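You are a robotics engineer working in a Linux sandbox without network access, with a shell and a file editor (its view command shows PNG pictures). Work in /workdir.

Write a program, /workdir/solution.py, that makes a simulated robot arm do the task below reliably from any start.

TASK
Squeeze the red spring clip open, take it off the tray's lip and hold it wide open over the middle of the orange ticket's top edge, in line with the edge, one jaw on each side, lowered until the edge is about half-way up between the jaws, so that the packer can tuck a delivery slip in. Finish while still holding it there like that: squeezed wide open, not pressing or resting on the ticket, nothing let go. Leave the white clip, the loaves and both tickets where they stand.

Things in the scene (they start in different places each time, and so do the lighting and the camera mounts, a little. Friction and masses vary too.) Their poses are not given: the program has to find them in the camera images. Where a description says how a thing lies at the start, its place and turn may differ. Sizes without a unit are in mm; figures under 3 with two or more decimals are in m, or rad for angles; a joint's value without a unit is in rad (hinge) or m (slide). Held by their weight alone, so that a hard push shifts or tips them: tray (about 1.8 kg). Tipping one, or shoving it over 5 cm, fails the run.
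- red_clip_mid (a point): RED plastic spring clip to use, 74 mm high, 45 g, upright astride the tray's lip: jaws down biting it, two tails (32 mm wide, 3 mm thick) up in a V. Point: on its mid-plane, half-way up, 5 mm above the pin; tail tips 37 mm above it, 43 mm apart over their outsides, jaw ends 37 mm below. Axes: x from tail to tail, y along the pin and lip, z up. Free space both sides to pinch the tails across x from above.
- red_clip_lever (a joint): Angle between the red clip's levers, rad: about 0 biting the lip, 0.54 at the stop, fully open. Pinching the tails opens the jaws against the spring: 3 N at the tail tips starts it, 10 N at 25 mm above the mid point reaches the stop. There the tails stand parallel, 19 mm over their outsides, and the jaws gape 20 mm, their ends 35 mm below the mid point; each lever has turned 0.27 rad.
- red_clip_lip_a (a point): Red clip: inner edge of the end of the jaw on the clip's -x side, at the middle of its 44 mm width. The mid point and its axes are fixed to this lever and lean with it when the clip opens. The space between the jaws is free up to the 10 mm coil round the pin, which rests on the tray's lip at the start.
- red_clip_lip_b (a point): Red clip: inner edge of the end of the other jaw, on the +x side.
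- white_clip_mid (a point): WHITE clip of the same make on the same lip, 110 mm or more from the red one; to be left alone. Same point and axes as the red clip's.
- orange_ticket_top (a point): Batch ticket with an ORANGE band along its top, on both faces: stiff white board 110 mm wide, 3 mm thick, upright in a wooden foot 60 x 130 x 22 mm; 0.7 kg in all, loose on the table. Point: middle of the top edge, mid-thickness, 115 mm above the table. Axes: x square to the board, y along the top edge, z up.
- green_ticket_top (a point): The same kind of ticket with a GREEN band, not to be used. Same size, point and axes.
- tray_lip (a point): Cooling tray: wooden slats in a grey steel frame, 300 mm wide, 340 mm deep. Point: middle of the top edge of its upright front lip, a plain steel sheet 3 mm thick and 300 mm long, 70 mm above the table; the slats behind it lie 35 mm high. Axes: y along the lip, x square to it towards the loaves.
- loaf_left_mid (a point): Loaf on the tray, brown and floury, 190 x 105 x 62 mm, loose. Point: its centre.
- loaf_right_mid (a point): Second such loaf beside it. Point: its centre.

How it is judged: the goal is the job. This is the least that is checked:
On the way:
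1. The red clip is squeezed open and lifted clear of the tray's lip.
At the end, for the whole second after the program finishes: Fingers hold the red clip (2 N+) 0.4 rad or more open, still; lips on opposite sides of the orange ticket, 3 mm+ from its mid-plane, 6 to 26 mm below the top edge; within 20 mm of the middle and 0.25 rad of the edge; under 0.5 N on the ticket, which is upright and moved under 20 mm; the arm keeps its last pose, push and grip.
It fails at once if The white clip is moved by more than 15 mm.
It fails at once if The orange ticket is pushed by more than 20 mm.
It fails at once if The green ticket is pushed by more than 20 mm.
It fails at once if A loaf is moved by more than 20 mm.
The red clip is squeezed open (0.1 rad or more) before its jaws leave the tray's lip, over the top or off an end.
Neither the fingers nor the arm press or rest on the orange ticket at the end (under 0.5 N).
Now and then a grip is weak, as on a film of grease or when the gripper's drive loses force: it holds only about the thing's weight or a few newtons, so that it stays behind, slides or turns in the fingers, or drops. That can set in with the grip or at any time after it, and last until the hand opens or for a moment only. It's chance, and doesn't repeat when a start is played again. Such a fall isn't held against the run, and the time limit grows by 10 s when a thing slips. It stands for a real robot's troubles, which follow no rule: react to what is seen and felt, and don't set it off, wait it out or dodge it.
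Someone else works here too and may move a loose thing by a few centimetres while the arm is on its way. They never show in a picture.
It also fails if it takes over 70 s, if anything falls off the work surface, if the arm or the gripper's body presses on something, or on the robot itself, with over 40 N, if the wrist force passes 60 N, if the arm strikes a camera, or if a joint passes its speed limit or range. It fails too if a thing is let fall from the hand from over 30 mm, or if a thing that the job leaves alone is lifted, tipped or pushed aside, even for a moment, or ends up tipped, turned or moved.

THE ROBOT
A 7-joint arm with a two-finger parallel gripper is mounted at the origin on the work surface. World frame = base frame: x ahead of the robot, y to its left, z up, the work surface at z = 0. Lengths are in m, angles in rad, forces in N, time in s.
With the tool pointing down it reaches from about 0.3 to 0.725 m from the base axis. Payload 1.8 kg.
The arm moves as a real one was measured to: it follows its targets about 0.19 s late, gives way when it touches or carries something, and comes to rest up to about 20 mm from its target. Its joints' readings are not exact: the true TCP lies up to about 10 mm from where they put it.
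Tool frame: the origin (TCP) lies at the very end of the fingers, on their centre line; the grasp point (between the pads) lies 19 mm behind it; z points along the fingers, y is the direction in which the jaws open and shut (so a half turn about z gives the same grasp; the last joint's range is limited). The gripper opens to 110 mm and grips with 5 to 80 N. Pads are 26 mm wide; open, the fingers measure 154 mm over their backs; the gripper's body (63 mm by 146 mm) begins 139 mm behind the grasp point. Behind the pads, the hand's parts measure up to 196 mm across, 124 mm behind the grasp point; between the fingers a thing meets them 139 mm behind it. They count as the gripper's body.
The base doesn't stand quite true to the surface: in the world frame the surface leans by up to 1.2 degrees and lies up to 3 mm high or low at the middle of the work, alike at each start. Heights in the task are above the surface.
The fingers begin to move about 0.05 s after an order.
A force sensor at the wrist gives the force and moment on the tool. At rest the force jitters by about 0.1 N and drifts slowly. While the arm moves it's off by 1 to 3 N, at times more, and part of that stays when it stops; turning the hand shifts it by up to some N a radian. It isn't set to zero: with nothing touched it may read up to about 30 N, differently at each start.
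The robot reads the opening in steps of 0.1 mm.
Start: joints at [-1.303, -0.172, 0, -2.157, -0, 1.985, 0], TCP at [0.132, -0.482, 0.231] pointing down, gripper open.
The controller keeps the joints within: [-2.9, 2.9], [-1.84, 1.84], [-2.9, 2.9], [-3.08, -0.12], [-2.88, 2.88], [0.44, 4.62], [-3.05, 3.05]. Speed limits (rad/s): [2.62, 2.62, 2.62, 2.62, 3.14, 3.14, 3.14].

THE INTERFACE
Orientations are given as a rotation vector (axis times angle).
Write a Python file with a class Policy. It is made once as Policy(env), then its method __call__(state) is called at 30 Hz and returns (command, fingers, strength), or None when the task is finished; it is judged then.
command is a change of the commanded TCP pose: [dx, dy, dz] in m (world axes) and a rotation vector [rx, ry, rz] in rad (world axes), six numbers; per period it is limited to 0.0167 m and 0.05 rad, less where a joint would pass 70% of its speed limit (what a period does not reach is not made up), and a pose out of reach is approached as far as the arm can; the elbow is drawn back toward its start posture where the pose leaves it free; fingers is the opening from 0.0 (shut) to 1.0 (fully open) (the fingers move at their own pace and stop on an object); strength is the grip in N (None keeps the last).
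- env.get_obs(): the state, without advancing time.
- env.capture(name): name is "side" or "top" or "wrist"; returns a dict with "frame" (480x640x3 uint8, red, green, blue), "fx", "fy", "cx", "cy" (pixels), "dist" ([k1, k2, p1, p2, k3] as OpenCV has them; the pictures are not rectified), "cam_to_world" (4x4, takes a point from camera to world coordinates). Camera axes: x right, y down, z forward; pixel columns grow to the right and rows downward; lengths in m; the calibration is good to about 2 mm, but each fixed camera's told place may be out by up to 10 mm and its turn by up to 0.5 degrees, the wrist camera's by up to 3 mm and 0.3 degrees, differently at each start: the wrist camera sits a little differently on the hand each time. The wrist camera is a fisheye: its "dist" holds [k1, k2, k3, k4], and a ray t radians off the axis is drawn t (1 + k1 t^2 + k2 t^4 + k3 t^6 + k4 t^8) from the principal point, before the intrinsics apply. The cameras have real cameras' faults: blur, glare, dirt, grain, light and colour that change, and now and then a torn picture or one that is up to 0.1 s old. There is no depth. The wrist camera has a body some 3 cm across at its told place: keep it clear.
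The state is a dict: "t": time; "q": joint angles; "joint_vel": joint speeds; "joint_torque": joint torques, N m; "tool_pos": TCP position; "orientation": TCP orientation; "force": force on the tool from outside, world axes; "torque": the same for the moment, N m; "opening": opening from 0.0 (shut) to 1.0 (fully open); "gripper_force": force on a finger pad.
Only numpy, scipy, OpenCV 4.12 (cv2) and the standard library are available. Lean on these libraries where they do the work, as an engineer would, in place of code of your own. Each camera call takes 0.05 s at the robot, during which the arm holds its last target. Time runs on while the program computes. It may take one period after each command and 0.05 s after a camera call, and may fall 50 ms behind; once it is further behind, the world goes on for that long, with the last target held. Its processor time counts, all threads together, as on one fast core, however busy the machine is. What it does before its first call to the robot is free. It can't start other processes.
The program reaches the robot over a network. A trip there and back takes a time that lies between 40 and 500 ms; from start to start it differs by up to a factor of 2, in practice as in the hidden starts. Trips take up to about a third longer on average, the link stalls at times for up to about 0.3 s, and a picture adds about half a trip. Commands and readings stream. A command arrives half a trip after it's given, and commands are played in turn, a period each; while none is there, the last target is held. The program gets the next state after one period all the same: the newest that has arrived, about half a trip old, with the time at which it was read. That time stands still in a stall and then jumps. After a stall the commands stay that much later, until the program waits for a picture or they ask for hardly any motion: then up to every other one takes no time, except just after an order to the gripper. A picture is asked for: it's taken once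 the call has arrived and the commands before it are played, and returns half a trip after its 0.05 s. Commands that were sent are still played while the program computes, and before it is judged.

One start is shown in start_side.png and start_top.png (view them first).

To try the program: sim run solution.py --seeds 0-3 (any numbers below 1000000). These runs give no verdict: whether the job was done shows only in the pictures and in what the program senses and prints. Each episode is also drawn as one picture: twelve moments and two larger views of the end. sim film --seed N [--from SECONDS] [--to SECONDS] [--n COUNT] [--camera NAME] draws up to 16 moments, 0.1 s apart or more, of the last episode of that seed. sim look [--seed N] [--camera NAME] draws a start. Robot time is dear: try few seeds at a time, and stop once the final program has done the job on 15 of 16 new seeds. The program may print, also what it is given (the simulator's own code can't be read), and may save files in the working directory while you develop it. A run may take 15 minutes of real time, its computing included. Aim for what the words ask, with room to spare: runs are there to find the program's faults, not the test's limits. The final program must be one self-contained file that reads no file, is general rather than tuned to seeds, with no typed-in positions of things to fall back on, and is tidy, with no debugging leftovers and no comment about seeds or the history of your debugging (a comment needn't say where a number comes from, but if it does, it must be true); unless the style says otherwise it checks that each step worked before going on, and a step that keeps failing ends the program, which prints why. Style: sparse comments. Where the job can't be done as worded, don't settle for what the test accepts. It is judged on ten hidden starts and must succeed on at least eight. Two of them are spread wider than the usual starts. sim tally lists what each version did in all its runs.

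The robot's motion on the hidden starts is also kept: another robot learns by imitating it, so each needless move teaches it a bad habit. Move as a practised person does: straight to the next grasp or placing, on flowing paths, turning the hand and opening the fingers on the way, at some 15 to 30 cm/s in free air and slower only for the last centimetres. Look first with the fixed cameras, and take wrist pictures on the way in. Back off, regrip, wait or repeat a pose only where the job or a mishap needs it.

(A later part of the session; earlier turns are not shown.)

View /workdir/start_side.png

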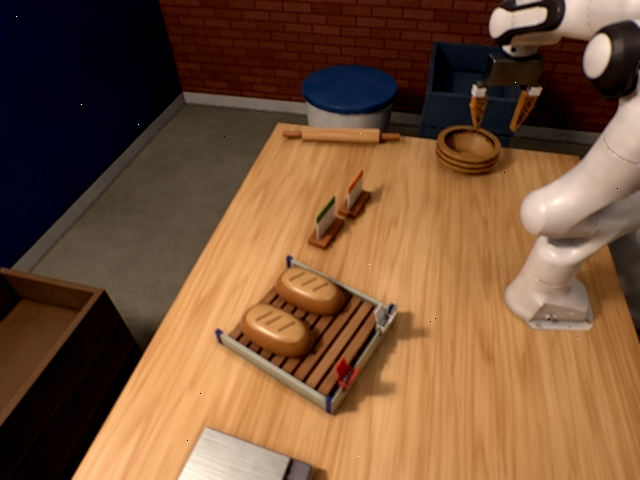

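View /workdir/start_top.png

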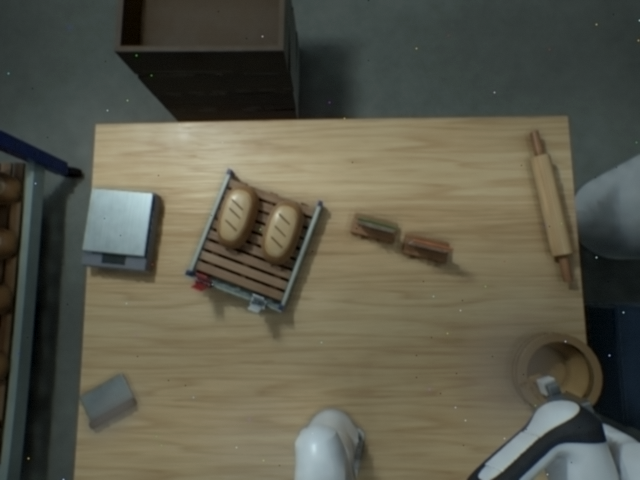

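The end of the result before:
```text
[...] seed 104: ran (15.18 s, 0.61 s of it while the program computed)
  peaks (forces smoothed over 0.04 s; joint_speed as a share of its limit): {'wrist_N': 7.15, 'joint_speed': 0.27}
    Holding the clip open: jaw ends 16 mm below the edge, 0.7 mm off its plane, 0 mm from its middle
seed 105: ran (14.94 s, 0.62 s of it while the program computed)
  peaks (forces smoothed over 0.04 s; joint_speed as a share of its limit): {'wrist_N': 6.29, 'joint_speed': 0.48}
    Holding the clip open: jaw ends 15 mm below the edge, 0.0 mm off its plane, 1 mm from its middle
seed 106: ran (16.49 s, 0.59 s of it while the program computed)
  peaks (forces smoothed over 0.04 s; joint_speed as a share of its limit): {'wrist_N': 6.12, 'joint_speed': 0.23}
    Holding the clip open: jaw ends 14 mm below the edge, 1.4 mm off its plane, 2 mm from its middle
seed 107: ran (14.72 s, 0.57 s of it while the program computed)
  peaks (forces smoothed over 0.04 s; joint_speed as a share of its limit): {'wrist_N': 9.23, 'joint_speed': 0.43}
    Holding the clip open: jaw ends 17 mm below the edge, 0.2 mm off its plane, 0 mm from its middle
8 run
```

```bash
cd /workdir && md5sum solution.py && sim run solution.py --seeds 108-115 | grep -v "printed\|drawn"; ls -t pics | head -20
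```

```text
373870224a8c513fcc536bcb03408273  solution.py
seed 108: ran (15.44 s, 0.59 s of it while the program computed)
  peaks (forces smoothed over 0.04 s; joint_speed as a share of its limit): {'wrist_N': 7.08, 'joint_speed': 0.29}
    Holding the clip open: jaw ends 16 mm below the edge, 0.1 mm off its plane, 1 mm from its middle
seed 109: ran (14.86 s, 0.6 s of it while the program computed)
  peaks (forces smoothed over 0.04 s; joint_speed as a share of its limit): {'wrist_N': 7.22, 'joint_speed': 0.25}
    Holding the clip open: jaw ends 18 mm below the edge, 0.3 mm off its plane, 3 mm from its middle
seed 110: ran (15.29 s, 0.59 s of it while the program computed)
  peaks (forces smoothed over 0.04 s; joint_speed as a share of its limit): {'wrist_N': 5.84, 'joint_speed': 0.25}
    Holding the clip open: jaw ends 15 mm below the edge, 0.3 mm off its plane, 1 mm from its middle
seed 111: ran (13.75 s, 0.62 s of it while the program computed)
  peaks (forces smoothed over 0.04 s; joint_speed as a share of its limit): {'wrist_N': 5.49, 'joint_speed': 0.46}
    Holding the clip open: jaw ends 14 mm below the edge, 0.4 mm off its plane, 1 mm from its middle
seed 112: ran (14.72 s, 0.58 s of it while the program computed)
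  peaks (forces smoothed over 0.04 s; joint_speed as a share of its limit): {'wrist_N': 8.38, 'joint_speed': 0.47}
    Holding the clip open: jaw ends 17 mm below the edge, 0.3 mm off its plane, 0 mm from its middle
seed 113: ran (15.73 s, 0.6 s of it while the program computed)
  peaks (forces smoothed over 0.04 s; joint_speed as a share of its limit): {'wrist_N': 3.89, 'joint_speed': 0.2}
    Holding the clip open: jaw ends 17 mm below the edge, 0.3 mm off its plane, 1 mm from its middle
seed 114: ran (14.44 s, 0.62 s of it while the program computed)
  peaks (forces smoothed over 0.04 s; joint_speed as a share of its limit): {'wrist_N': 7.78, 'joint_speed': 0.48}
    Holding the clip open: jaw ends 16 mm below the edge, 0.6 mm off its plane, 0 mm from its middle
seed 115: ran (15.87 s, 0.57 s of it while the program computed)
  peaks (forces smoothed over 0.04 s; joint_speed as a share of its limit): {'wrist_N': 3.61, 'joint_speed': 0.46}
    Holding the clip open: jaw ends 16 mm below the edge, 0.9 mm off its plane, 1 mm from its middle
8 run
film_72_115.png
film_72_114.png
film_72_113.png
film_72_112.png
film_72_111.png
film_72_110.png
film_72_109.png
film_72_108.png
film_64_107.png
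film_64_106.png
film_64_105.png
film_64_104.png
film_64_103.png
film_64_102.png
film_64_101.png
film_64_100.png
film_56_37.png
film_56_35.png
film_54_36.png
film_54_34.png
```

View /workdir/pics/film_72_115.png

```bash
cd /workdir && python3 -c "
import cv2
print(cv2.imread('pics/film_72_115.png').shape)"; sim tally | tail -15; head -30 dev/f_touch.py
```

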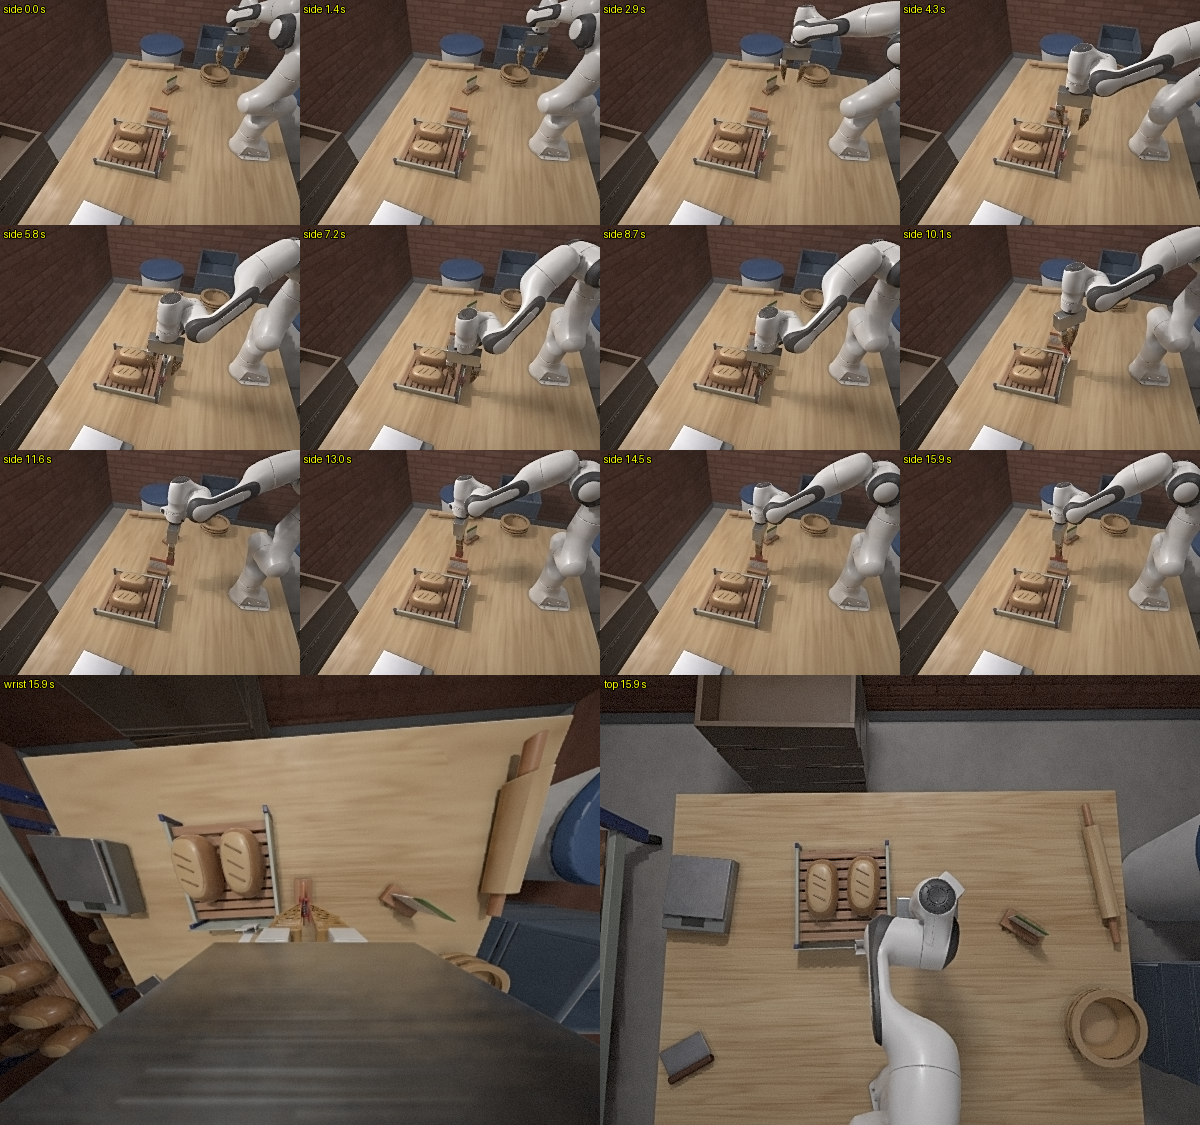

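```text
(1125, 1200, 3)
versions 1-7: 32 runs
version 8, dev/drop.py: 3 runs, on seeds 2,5-6; peak wrist force 9 N, highest fall 140 mm, largest shift of a thing to be left alone 0 mm
version 9, dev/f_weak.py: 2 runs, on seeds 24; peak wrist force 8 N, highest fall 0 mm, largest shift of a thing to be left alone 0 mm
version 10, dev/f_drop.py: 2 runs, on seeds 25; peak wrist force 24 N, highest fall 43 mm, largest shift of a thing to be left alone 50 mm
version 11, dev/f_stay.py: 2 runs, on seeds 26; peak wrist force 11 N, highest fall 0 mm, largest shift of a thing to be left alone 0 mm
version 12, dev/f_moved.py: 2 runs, on seeds 27; peak wrist force 8 N, highest fall 0 mm, largest shift of a thing to be left alone 0 mm
version 13, dev/f_drop.py: 2 runs, on seeds 28-29; peak wrist force 8 N, highest fall 138 mm, largest shift of a thing to be left alone 19 mm
version 14, dev/f_stay.py: 1 runs, on seeds 30; peak wrist force 7 N, highest fall 0 mm, largest shift of a thing to be left alone 0 mm
version 15, dev/f_late.py: 1 runs, on seeds 31; peak wrist force 8 N, highest fall 0 mm, largest shift of a thing to be left alone 0 mm
version 16, dev/f_weak0.py: 1 runs, on seeds 32; peak wrist force 4 N, highest fall 0 mm, largest shift of a thing to be left alone 0 mm
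version 17, dev/f_drop.py: 6 runs, on seeds 33-36; peak wrist force 16 N, highest fall 137 mm, largest shift of a thing to be left alone 1 mm
version 18, dev/f_side.py: 2 runs, on seeds 35,37; peak wrist force 17 N, highest fall 8 mm, largest shift of a thing to be left alone 30 mm
version 19, solution.py as it stands: 16 runs, on seeds 100-115; peak wrist force 9 N, highest fall 0 mm, largest shift of a thing to be left alone 0 mm
import sys;sys.path.insert(0,'/workdir/dev')
import wrap
class Policy(wrap.Policy):
    TOUCH=True
```

```bash
cd /workdir && python3 -c "
import cv2,glob,numpy as np
t=[]
for s in range(100,116):
    f=(glob.glob(f'pics/film_64_{s}.png')+glob.glob(f'pics/film_72_{s}.png'))[0]
    im=cv2.imread(f)[675:,:600]
    c=cv2.resize(im[180:260,265:345],(320,320),interpolation=cv2.INTER_CUBIC)
    cv2.putText(c,str(s),(4,18),0,.6,(0,255,255),2);t.append(c)
cv2.imwrite('dev/ends.png',np.vstack([np.hstack(t[i:i+4]) for i in range(0,16,4)]))
"; sim tally; cat dev/f_side.py; ls pics | grep "_3[57]\."
```

View /workdir/dev/ends.png

View /workdir/pics/film_56_35.png

View /workdir/pics/film_56_37.png

```text
versions 1-7: 32 runs
version 8, dev/drop.py: 3 runs, on seeds 2,5-6; peak wrist force 9 N, highest fall 140 mm, largest shift of a thing to be left alone 0 mm
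version 9, dev/f_weak.py: 2 runs, on seeds 24; peak wrist force 8 N, highest fall 0 mm, largest shift of a thing to be left alone 0 mm
version 10, dev/f_drop.py: 2 runs, on seeds 25; peak wrist force 24 N, highest fall 43 mm, largest shift of a thing to be left alone 50 mm
version 11, dev/f_stay.py: 2 runs, on seeds 26; peak wrist force 11 N, highest fall 0 mm, largest shift of a thing to be left alone 0 mm
version 12, dev/f_moved.py: 2 runs, on seeds 27; peak wrist force 8 N, highest fall 0 mm, largest shift of a thing to be left alone 0 mm
version 13, dev/f_drop.py: 2 runs, on seeds 28-29; peak wrist force 8 N, highest fall 138 mm, largest shift of a thing to be left alone 19 mm
version 14, dev/f_stay.py: 1 runs, on seeds 30; peak wrist force 7 N, highest fall 0 mm, largest shift of a thing to be left alone 0 mm
version 15, dev/f_late.py: 1 runs, on seeds 31; peak wrist force 8 N, highest fall 0 mm, largest shift of a thing to be left alone 0 mm
version 16, dev/f_weak0.py: 1 runs, on seeds 32; peak wrist force 4 N, highest fall 0 mm, largest shift of a thing to be left alone 0 mm
version 17, dev/f_drop.py: 6 runs, on seeds 33-36; peak wrist force 16 N, highest fall 137 mm, largest shift of a thing to be left alone 1 mm
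version 18, dev/f_side.py: 2 runs, on seeds 35,37; peak wrist force 17 N, highest fall 8 mm, largest shift of a thing to be left alone 30 mm
version 19, solution.py as it stands: 16 runs, on seeds 100-115; peak wrist force 9 N, highest fall 0 mm, largest shift of a thing to be left alone 0 mm
import sys;sys.path.insert(0,'/workdir/dev')
import wrap,numpy as np
S=wrap.S
class Policy(wrap.Policy):
    def fetch(s):
        yield from super().fetch();A=s.arm;p=np.array([.40,.02,.03])
        yield from A.move([A.goal+S.UP*.12,p+S.UP*.12,p],A.yaw,1.0,speed=.2,turn_after=.5);yield from A.stay(.4)
        yield from A.work_fingers(.076,.1);yield from A.stay(.5)
        raise S.Mishap('laid on its side')
film_51_35.png
film_56_35.png
film_56_37.png
```

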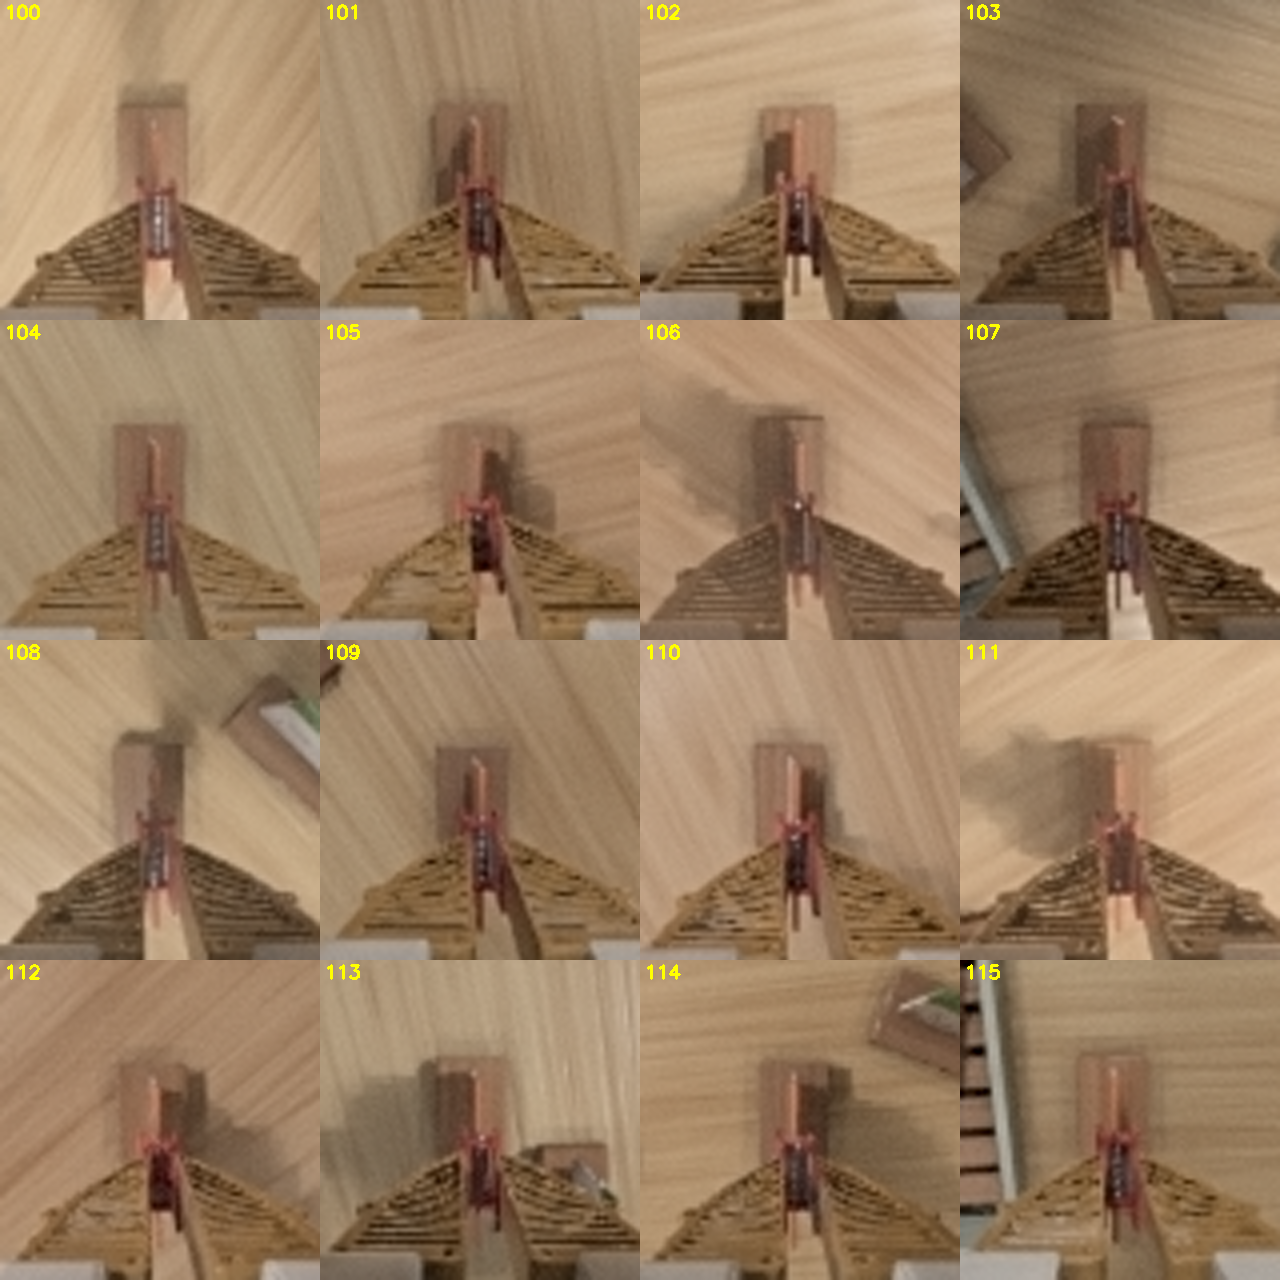

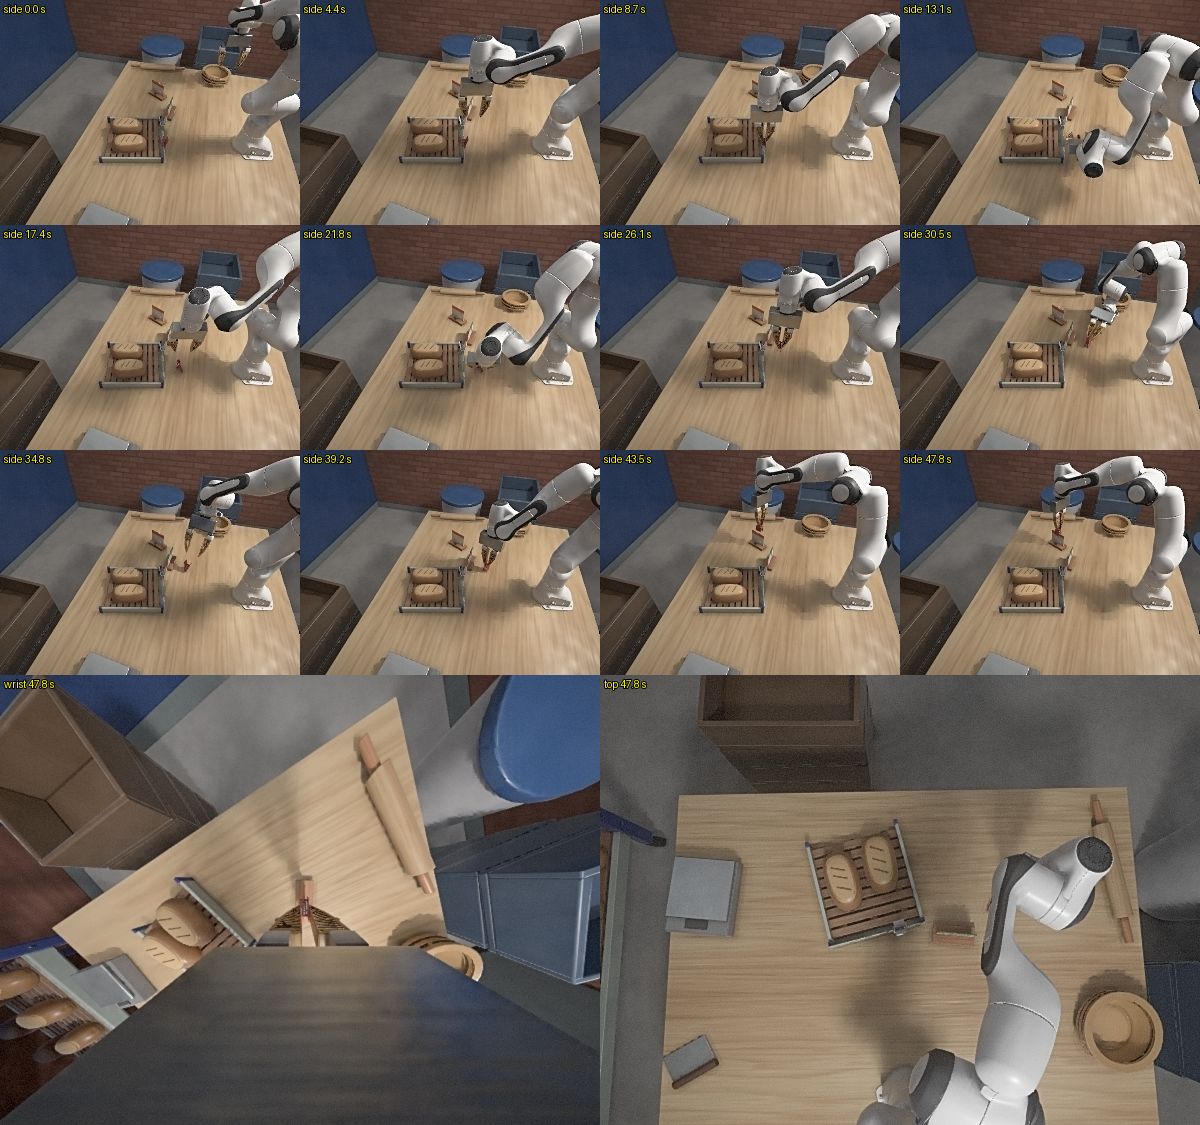

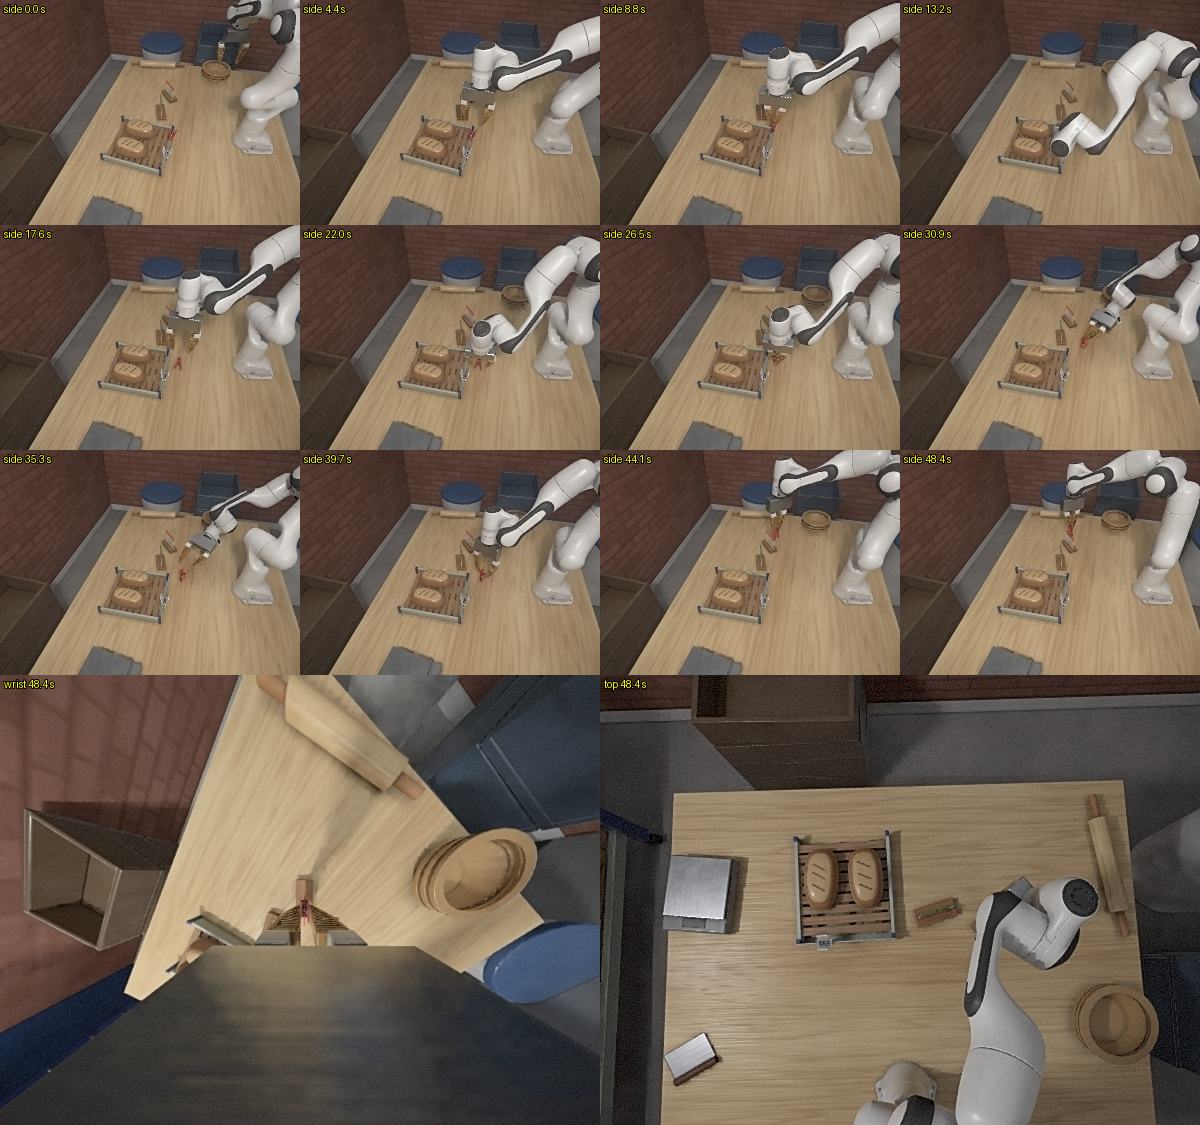

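```bash
cd /workdir && sim film --seed 35 --camera top --n 16; sim film --seed 37 --camera top --n 16
```

```text
picture: /workdir/pics/part_2_35.png
picture: /workdir/pics/part_3_37.png
```

View /workdir/pics/part_2_35.png

View /workdir/pics/part_3_37.png

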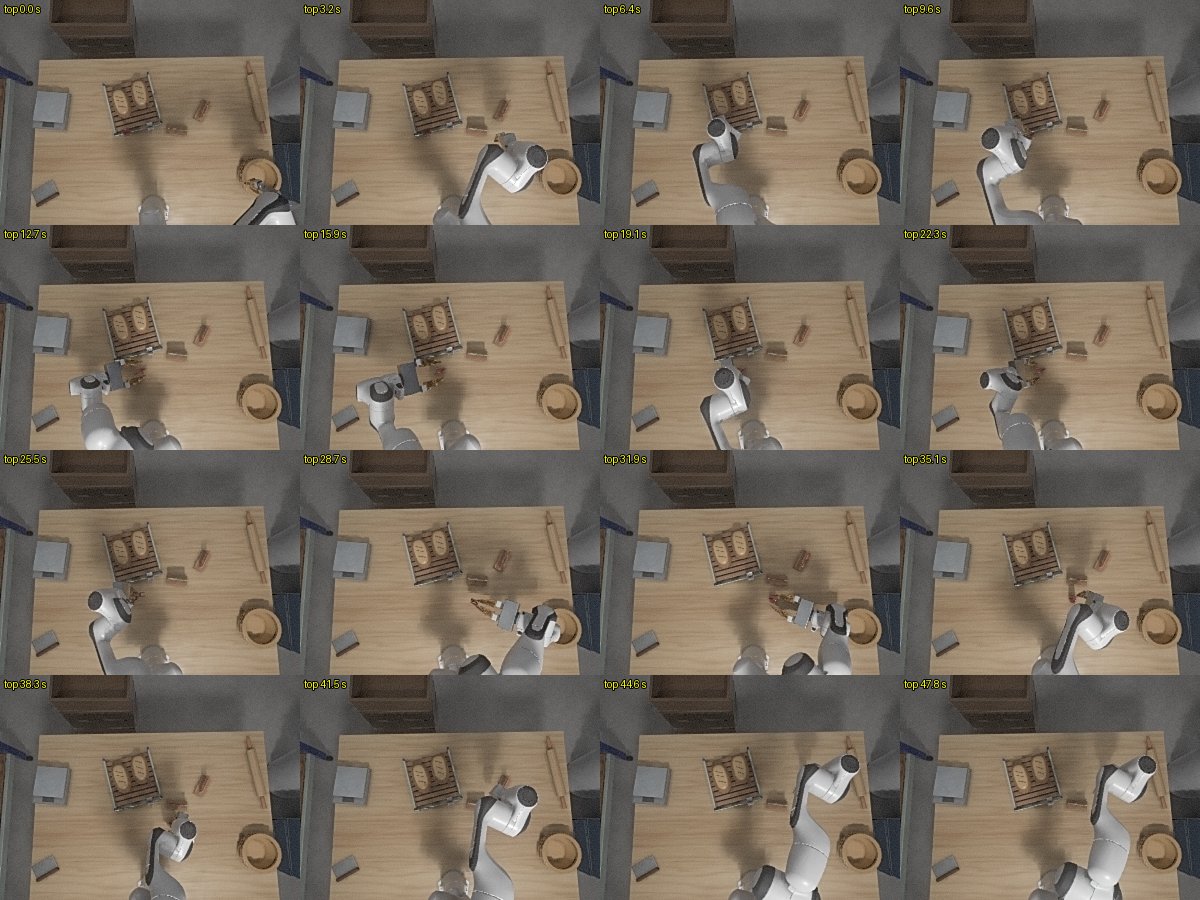

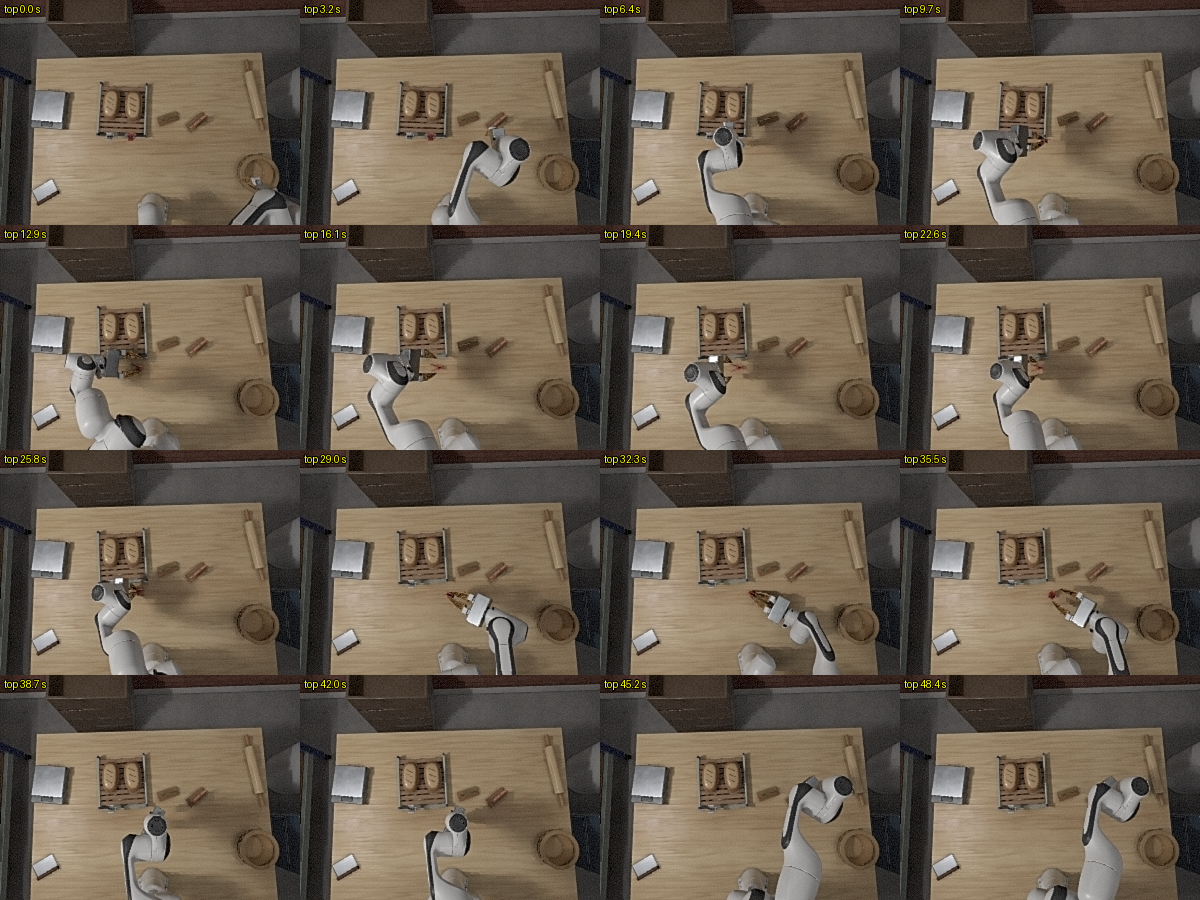

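```bash
cd /workdir && for s in 35 37; do sim film --seed $s --camera side --from 9 --to 30 --n 16; done; python3 -c "
import cv2,glob,os,numpy as np
for s in (35,37):
    f=max(glob.glob(f'pics/part_*_{s}.png'),key=os.path.getmtime);im=cv2.imread(f);print(f,im.shape)
    t=[]
    for i in range(16):
        c=im[i//4*225:(i//4+1)*225,i%4*300:(i%4+1)*300]
        k=cv2.resize(c[105:180,125:200],(300,300),interpolation=cv2.INTER_CUBIC);k[:16,:70]=c[:16,:70];t.append(k)
    cv2.imwrite(f'dev/w{s}.png',np.vstack([np.hstack(t[i:i+4]) for i in range(0,16,4)]))
"
```

View /workdir/dev/w37.png

View /workdir/dev/w35.png

```text
picture: /workdir/pics/part_4_35.png
picture: /workdir/pics/part_5_37.png
pics/part_4_35.png (900, 1200, 3)
pics/part_5_37.png (900, 1200, 3)
```

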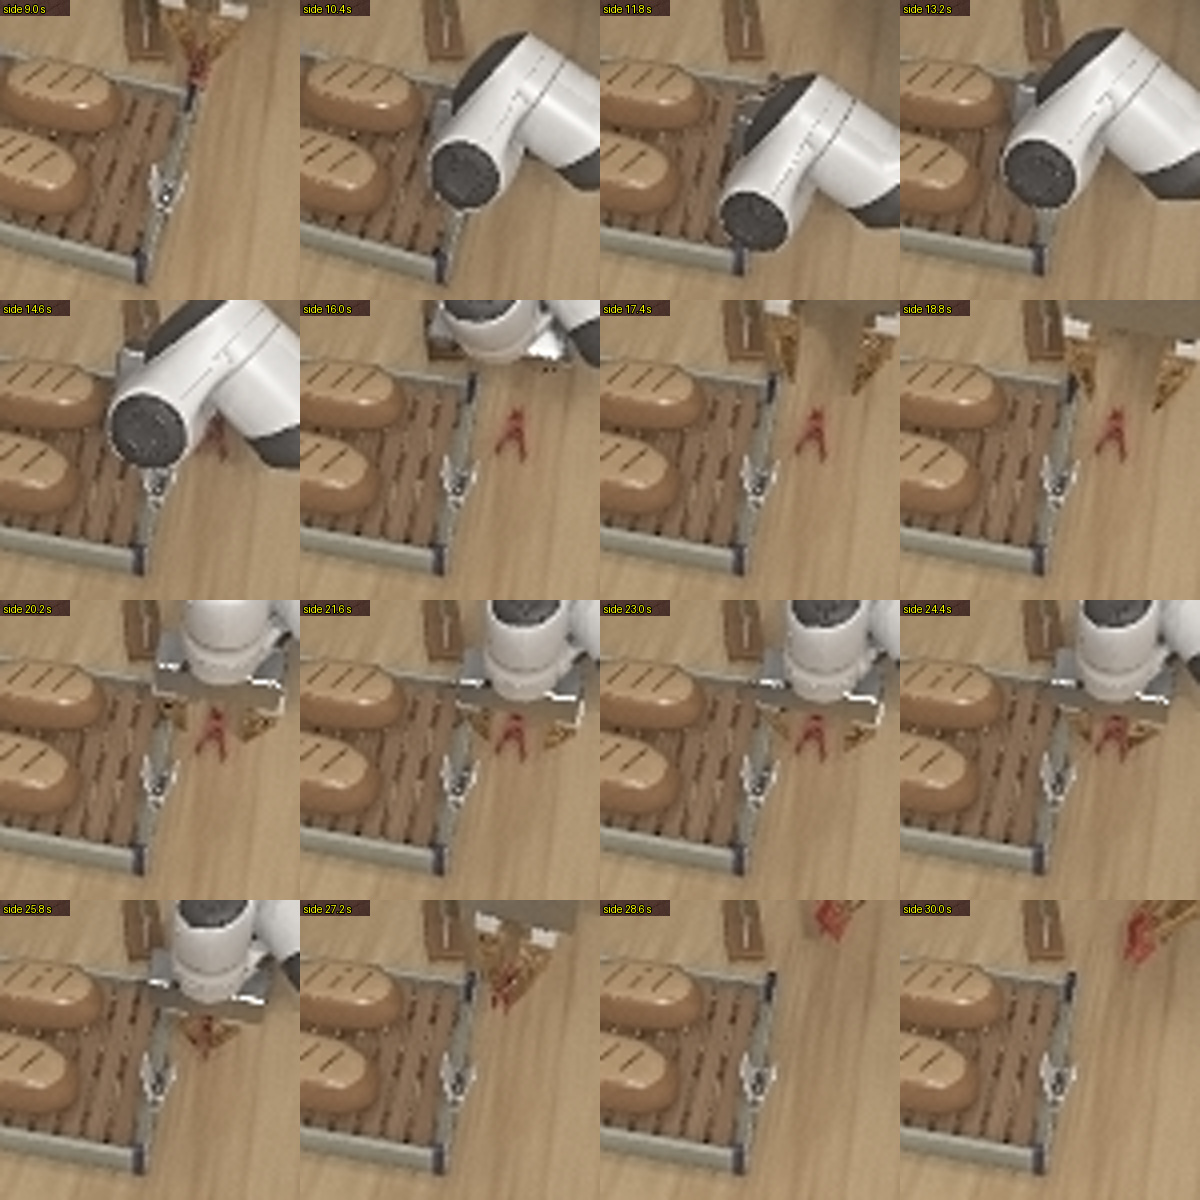

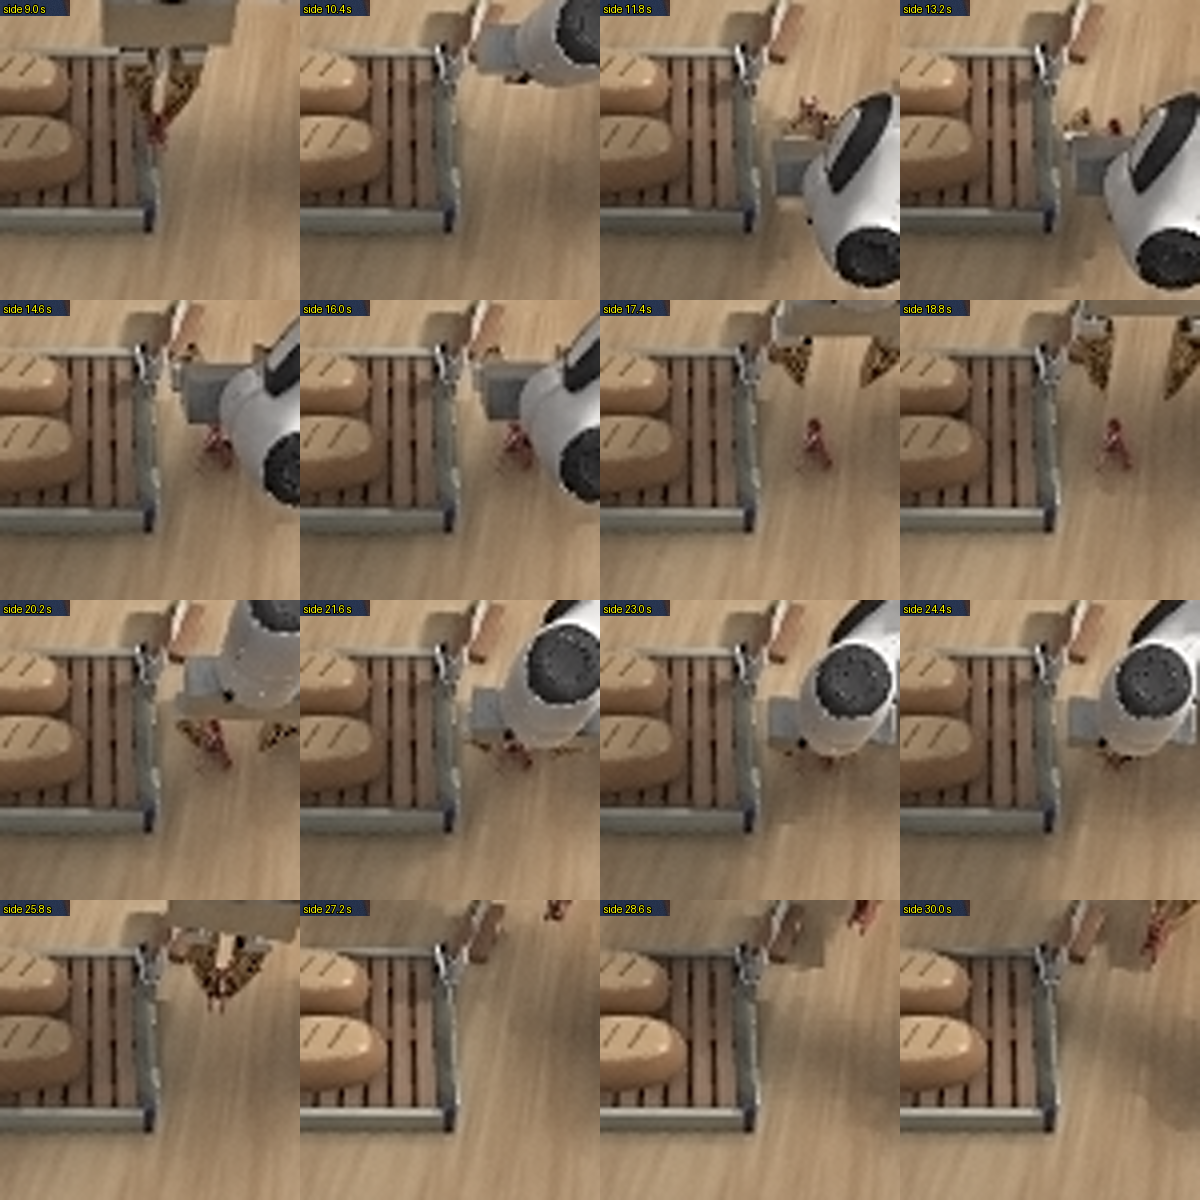

